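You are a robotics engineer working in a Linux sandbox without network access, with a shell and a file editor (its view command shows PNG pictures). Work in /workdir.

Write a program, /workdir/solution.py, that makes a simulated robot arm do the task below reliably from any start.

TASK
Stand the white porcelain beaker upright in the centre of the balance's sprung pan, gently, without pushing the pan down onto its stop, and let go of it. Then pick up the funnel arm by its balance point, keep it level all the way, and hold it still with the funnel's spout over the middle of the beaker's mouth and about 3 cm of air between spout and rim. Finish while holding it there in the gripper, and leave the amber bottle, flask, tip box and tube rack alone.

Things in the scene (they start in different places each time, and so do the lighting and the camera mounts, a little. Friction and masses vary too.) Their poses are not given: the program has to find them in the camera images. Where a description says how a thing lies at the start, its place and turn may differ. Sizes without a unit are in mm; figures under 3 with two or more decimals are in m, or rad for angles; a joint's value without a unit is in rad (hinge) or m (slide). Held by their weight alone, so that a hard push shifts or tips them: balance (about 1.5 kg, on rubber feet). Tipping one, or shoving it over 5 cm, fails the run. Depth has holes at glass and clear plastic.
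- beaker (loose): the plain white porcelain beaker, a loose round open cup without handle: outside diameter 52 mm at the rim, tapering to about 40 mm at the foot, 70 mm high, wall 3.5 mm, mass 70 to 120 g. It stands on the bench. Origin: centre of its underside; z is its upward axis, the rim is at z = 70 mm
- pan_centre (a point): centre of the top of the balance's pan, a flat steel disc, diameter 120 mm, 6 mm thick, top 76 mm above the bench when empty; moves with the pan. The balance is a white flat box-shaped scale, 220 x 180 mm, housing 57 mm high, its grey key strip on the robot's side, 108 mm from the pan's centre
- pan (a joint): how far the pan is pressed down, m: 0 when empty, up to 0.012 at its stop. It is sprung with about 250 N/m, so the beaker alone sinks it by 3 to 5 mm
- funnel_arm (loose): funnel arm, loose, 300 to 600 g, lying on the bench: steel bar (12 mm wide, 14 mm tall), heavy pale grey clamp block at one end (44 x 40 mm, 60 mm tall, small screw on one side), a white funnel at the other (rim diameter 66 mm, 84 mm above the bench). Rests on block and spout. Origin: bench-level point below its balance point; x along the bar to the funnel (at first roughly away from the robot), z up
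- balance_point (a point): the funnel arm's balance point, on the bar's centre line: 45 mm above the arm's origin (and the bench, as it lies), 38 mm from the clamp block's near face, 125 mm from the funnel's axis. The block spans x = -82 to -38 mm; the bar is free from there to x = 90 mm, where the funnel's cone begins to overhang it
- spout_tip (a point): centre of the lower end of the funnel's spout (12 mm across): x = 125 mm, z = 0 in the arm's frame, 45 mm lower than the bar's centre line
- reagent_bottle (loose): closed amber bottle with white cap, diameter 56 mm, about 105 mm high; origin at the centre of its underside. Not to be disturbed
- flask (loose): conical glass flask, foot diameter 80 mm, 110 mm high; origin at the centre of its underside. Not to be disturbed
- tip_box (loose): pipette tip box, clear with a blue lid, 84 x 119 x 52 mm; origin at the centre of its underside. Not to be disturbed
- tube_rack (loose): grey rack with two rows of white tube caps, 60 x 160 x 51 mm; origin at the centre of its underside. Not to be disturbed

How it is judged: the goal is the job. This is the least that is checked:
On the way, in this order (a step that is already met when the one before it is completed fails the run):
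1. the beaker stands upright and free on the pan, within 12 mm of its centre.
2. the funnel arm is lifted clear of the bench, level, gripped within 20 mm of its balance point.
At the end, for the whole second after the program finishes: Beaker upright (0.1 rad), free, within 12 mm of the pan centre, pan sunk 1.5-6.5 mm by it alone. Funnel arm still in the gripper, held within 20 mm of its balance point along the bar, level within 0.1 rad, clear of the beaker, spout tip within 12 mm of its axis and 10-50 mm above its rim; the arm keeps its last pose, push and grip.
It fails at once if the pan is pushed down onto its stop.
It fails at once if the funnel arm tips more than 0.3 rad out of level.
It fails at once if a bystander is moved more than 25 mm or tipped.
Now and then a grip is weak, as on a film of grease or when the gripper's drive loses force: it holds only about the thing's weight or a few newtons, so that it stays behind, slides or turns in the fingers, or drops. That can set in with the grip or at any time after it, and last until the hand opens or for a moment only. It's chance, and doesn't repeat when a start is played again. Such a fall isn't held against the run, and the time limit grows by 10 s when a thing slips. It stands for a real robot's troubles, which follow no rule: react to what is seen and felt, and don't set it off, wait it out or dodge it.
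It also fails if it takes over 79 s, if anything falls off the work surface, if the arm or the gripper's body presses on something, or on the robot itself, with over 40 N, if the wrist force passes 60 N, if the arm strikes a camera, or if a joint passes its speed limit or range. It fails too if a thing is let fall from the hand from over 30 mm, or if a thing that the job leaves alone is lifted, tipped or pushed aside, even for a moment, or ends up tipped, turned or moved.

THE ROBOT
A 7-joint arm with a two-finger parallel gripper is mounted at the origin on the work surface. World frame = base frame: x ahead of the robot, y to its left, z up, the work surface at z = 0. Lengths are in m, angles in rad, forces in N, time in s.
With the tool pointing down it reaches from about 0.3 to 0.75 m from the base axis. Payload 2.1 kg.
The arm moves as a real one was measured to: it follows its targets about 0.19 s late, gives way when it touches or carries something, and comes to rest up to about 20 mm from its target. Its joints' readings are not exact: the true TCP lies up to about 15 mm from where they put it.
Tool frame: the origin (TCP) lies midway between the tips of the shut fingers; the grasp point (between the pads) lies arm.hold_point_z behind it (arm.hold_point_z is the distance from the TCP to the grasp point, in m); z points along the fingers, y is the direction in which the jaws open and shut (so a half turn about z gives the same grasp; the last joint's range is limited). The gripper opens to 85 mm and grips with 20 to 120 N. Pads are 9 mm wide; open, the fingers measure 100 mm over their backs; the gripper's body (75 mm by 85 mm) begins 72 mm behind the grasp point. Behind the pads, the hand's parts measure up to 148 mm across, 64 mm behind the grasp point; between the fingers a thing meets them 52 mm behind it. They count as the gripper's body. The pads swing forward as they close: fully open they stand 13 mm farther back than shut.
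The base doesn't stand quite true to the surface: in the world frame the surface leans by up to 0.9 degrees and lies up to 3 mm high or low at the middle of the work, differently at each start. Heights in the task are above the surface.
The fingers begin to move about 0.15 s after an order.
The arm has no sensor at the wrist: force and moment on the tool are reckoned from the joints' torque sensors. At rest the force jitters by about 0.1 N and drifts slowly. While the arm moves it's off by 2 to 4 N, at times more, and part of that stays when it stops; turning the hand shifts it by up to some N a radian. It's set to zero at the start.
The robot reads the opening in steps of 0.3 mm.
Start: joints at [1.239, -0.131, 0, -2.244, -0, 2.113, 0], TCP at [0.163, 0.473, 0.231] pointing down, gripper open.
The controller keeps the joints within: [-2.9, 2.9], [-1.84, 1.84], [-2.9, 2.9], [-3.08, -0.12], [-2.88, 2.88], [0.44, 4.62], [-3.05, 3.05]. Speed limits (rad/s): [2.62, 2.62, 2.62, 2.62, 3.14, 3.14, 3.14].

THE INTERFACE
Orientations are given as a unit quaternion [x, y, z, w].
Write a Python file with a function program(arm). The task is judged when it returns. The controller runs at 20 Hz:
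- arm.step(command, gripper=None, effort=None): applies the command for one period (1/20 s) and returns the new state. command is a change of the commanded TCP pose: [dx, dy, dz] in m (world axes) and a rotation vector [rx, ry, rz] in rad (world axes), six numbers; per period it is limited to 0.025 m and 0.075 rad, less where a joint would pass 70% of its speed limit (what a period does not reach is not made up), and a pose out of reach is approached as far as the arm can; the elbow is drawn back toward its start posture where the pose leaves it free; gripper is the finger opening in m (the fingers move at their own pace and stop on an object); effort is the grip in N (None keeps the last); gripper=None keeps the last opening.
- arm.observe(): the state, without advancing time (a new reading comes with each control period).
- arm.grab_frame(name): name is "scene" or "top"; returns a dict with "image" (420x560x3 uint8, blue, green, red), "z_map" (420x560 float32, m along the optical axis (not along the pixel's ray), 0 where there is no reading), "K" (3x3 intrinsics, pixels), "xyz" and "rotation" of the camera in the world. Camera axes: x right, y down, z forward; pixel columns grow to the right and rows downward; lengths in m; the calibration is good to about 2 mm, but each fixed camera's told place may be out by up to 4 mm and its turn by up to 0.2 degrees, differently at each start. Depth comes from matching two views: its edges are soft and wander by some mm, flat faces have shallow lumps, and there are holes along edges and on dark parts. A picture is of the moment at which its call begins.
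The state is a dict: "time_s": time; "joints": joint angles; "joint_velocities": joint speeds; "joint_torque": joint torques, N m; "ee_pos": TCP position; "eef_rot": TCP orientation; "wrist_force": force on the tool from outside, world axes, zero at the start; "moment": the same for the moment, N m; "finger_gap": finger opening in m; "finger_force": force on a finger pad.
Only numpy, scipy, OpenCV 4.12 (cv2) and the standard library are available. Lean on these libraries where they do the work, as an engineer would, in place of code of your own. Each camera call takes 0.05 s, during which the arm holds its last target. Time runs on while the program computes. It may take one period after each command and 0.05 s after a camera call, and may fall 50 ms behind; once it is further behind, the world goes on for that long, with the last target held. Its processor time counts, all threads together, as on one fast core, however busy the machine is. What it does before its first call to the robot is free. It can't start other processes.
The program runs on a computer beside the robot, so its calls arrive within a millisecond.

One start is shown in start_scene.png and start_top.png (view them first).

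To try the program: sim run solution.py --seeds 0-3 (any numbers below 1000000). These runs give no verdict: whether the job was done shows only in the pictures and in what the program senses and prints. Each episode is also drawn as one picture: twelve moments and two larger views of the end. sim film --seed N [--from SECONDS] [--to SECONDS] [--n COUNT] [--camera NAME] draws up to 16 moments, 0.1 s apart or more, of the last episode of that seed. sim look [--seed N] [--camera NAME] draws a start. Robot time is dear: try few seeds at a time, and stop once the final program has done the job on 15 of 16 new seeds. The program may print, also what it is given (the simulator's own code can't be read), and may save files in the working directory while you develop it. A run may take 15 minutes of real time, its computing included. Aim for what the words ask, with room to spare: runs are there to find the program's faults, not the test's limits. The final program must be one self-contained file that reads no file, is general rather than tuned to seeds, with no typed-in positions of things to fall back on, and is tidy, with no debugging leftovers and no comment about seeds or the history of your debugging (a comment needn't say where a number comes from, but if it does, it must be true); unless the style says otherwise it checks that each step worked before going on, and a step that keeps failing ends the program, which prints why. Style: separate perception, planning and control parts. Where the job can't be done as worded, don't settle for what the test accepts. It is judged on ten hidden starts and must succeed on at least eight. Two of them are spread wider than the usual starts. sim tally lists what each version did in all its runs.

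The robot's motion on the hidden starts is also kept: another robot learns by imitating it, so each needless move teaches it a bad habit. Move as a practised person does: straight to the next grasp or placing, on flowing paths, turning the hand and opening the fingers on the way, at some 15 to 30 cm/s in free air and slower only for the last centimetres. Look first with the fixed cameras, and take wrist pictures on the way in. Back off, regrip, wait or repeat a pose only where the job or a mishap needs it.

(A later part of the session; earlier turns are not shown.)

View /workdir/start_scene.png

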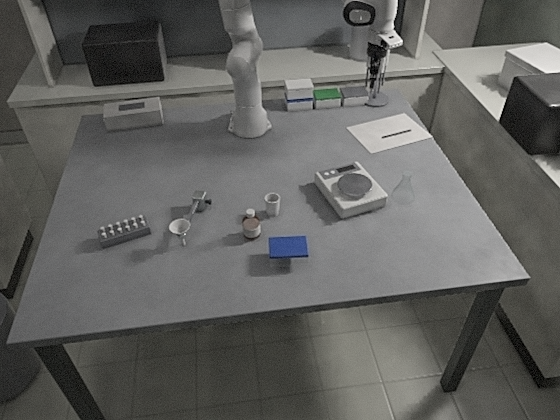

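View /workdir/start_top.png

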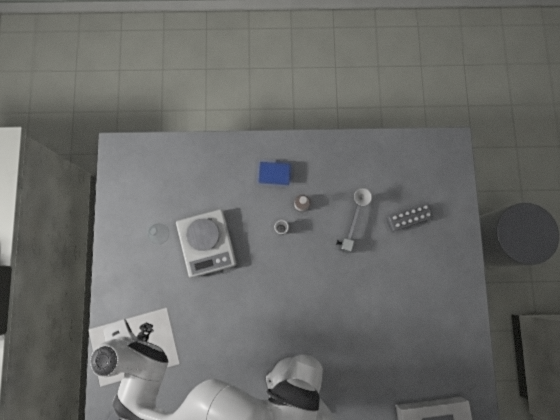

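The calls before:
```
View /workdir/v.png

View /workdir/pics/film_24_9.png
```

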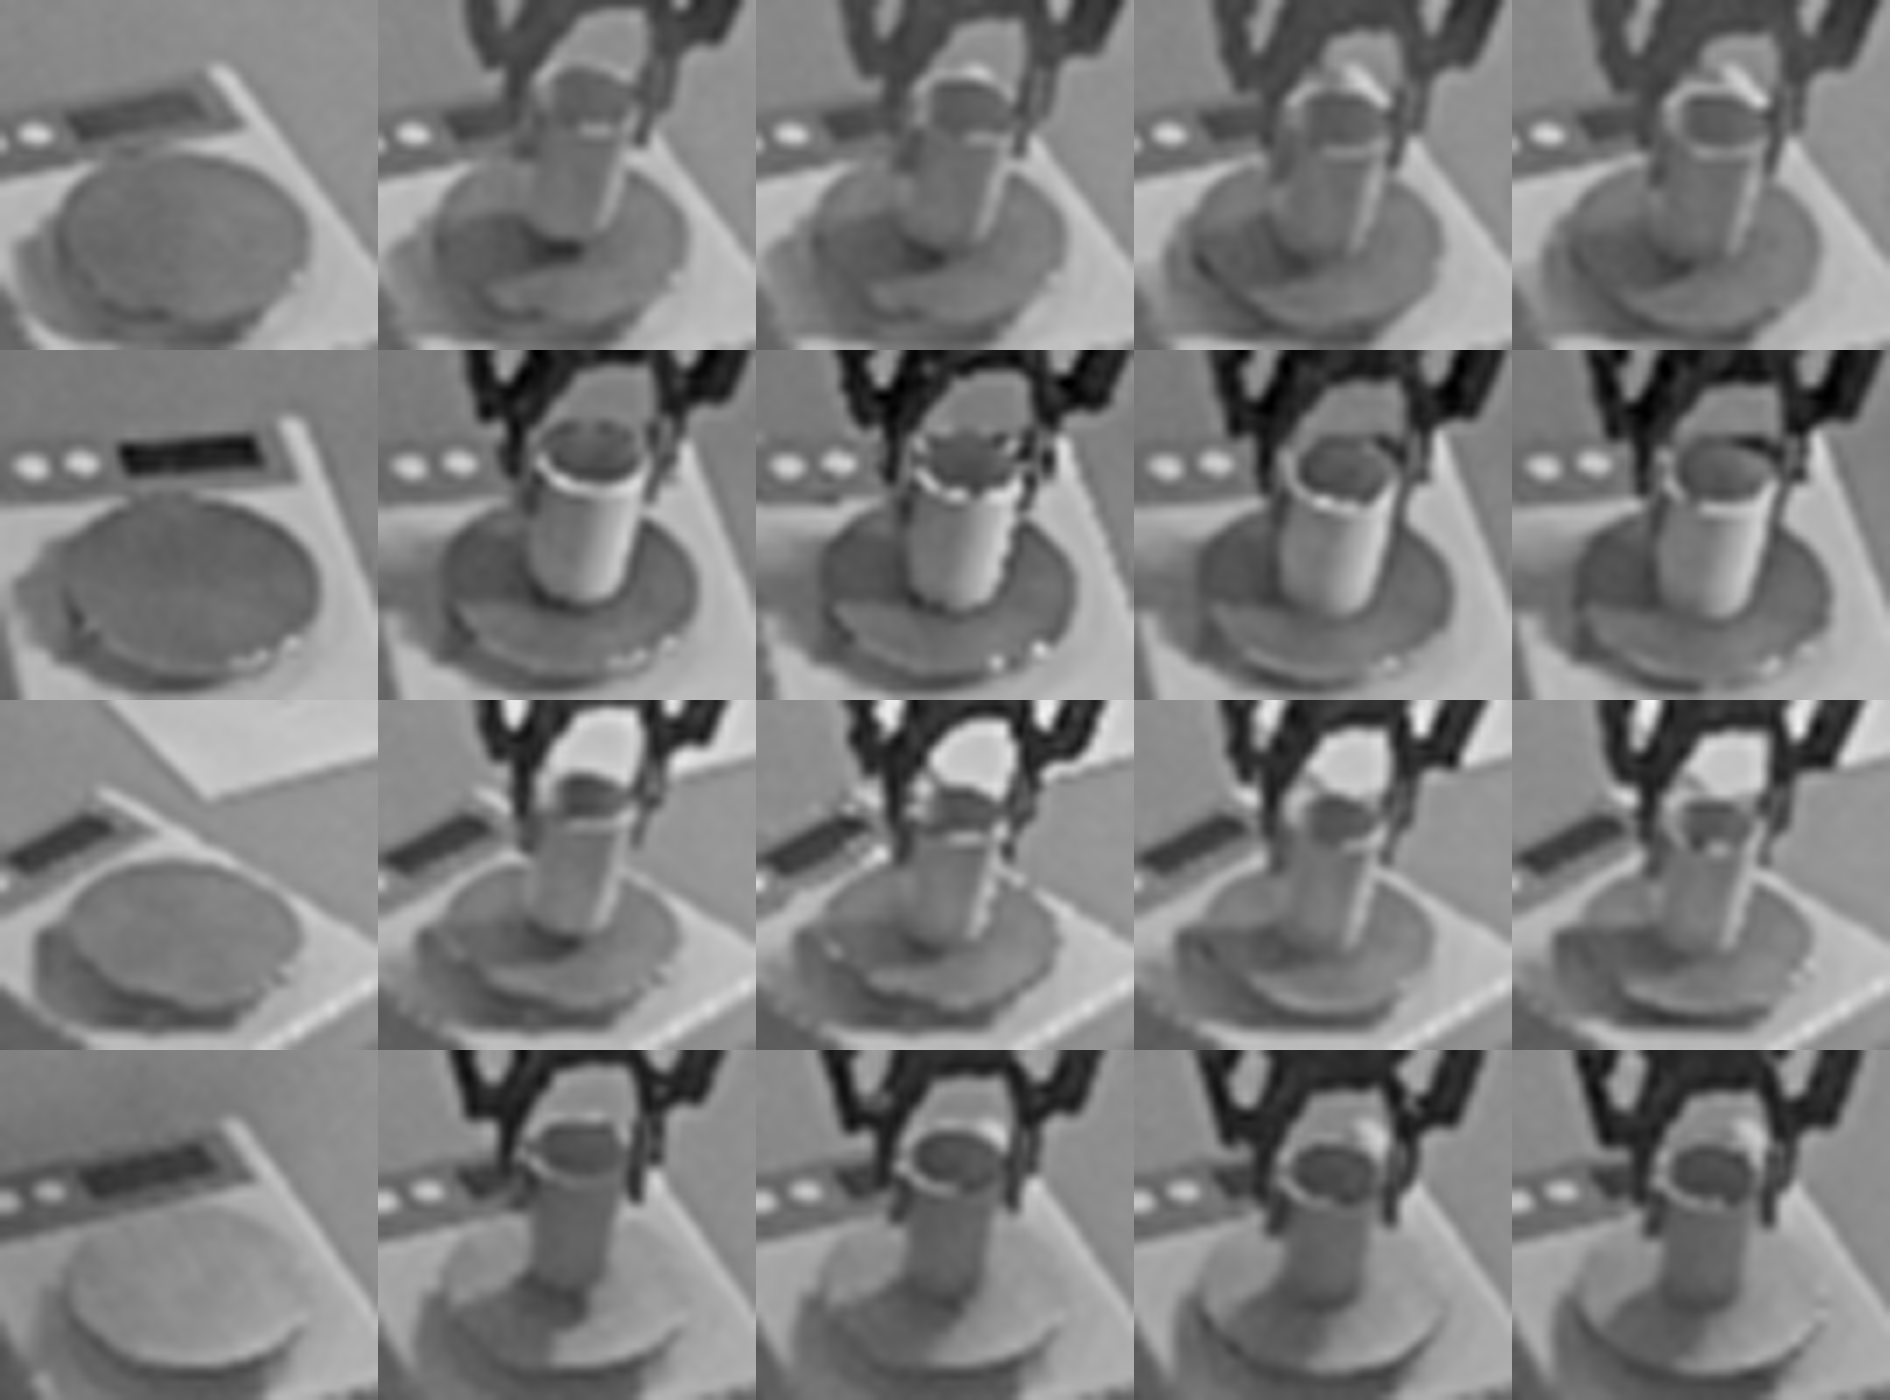

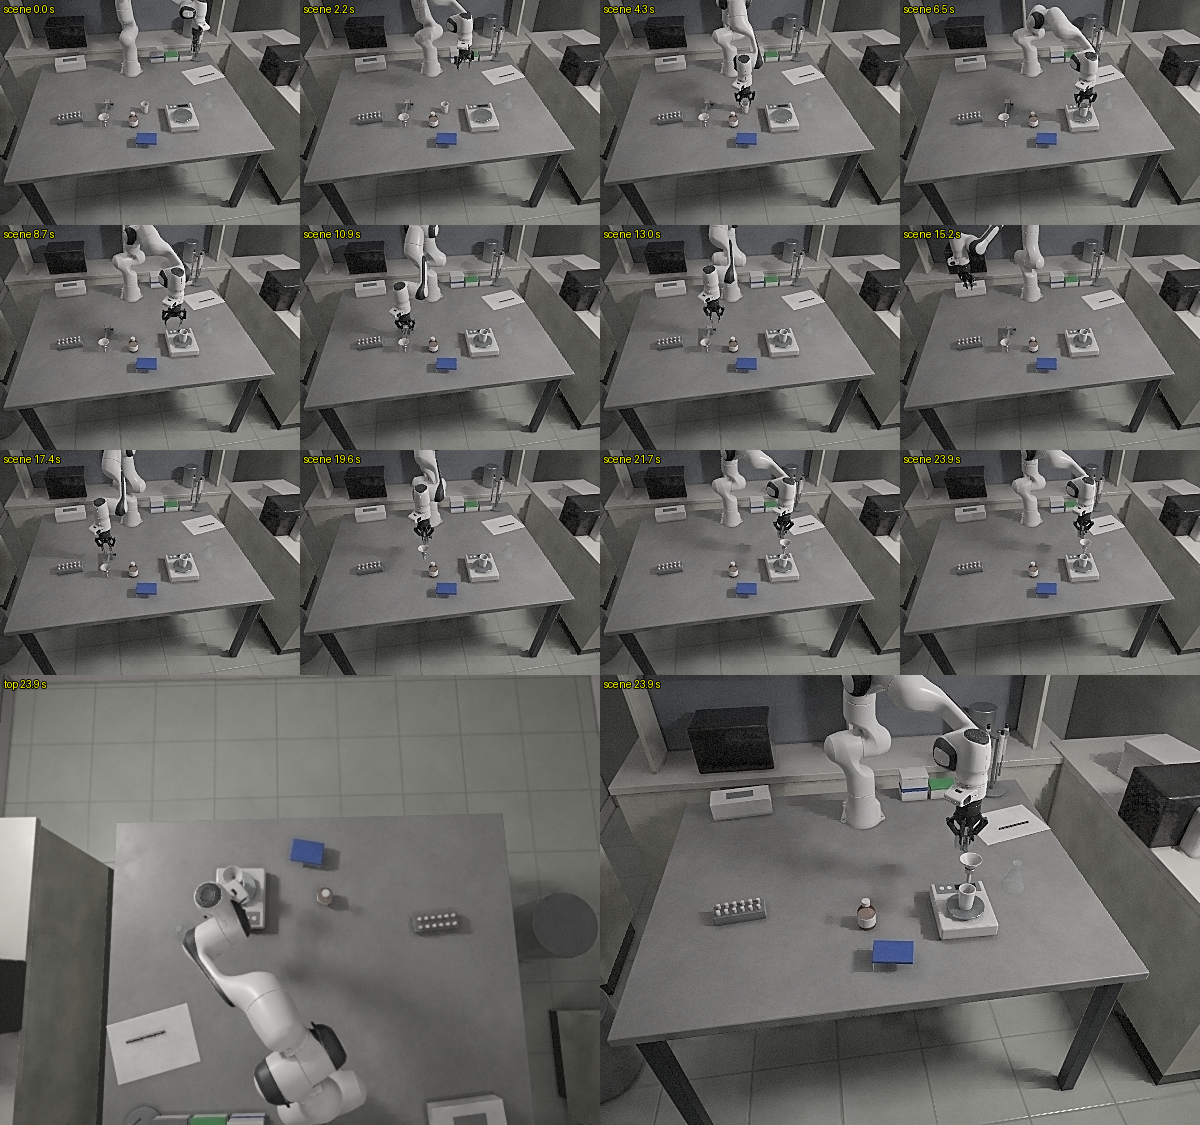

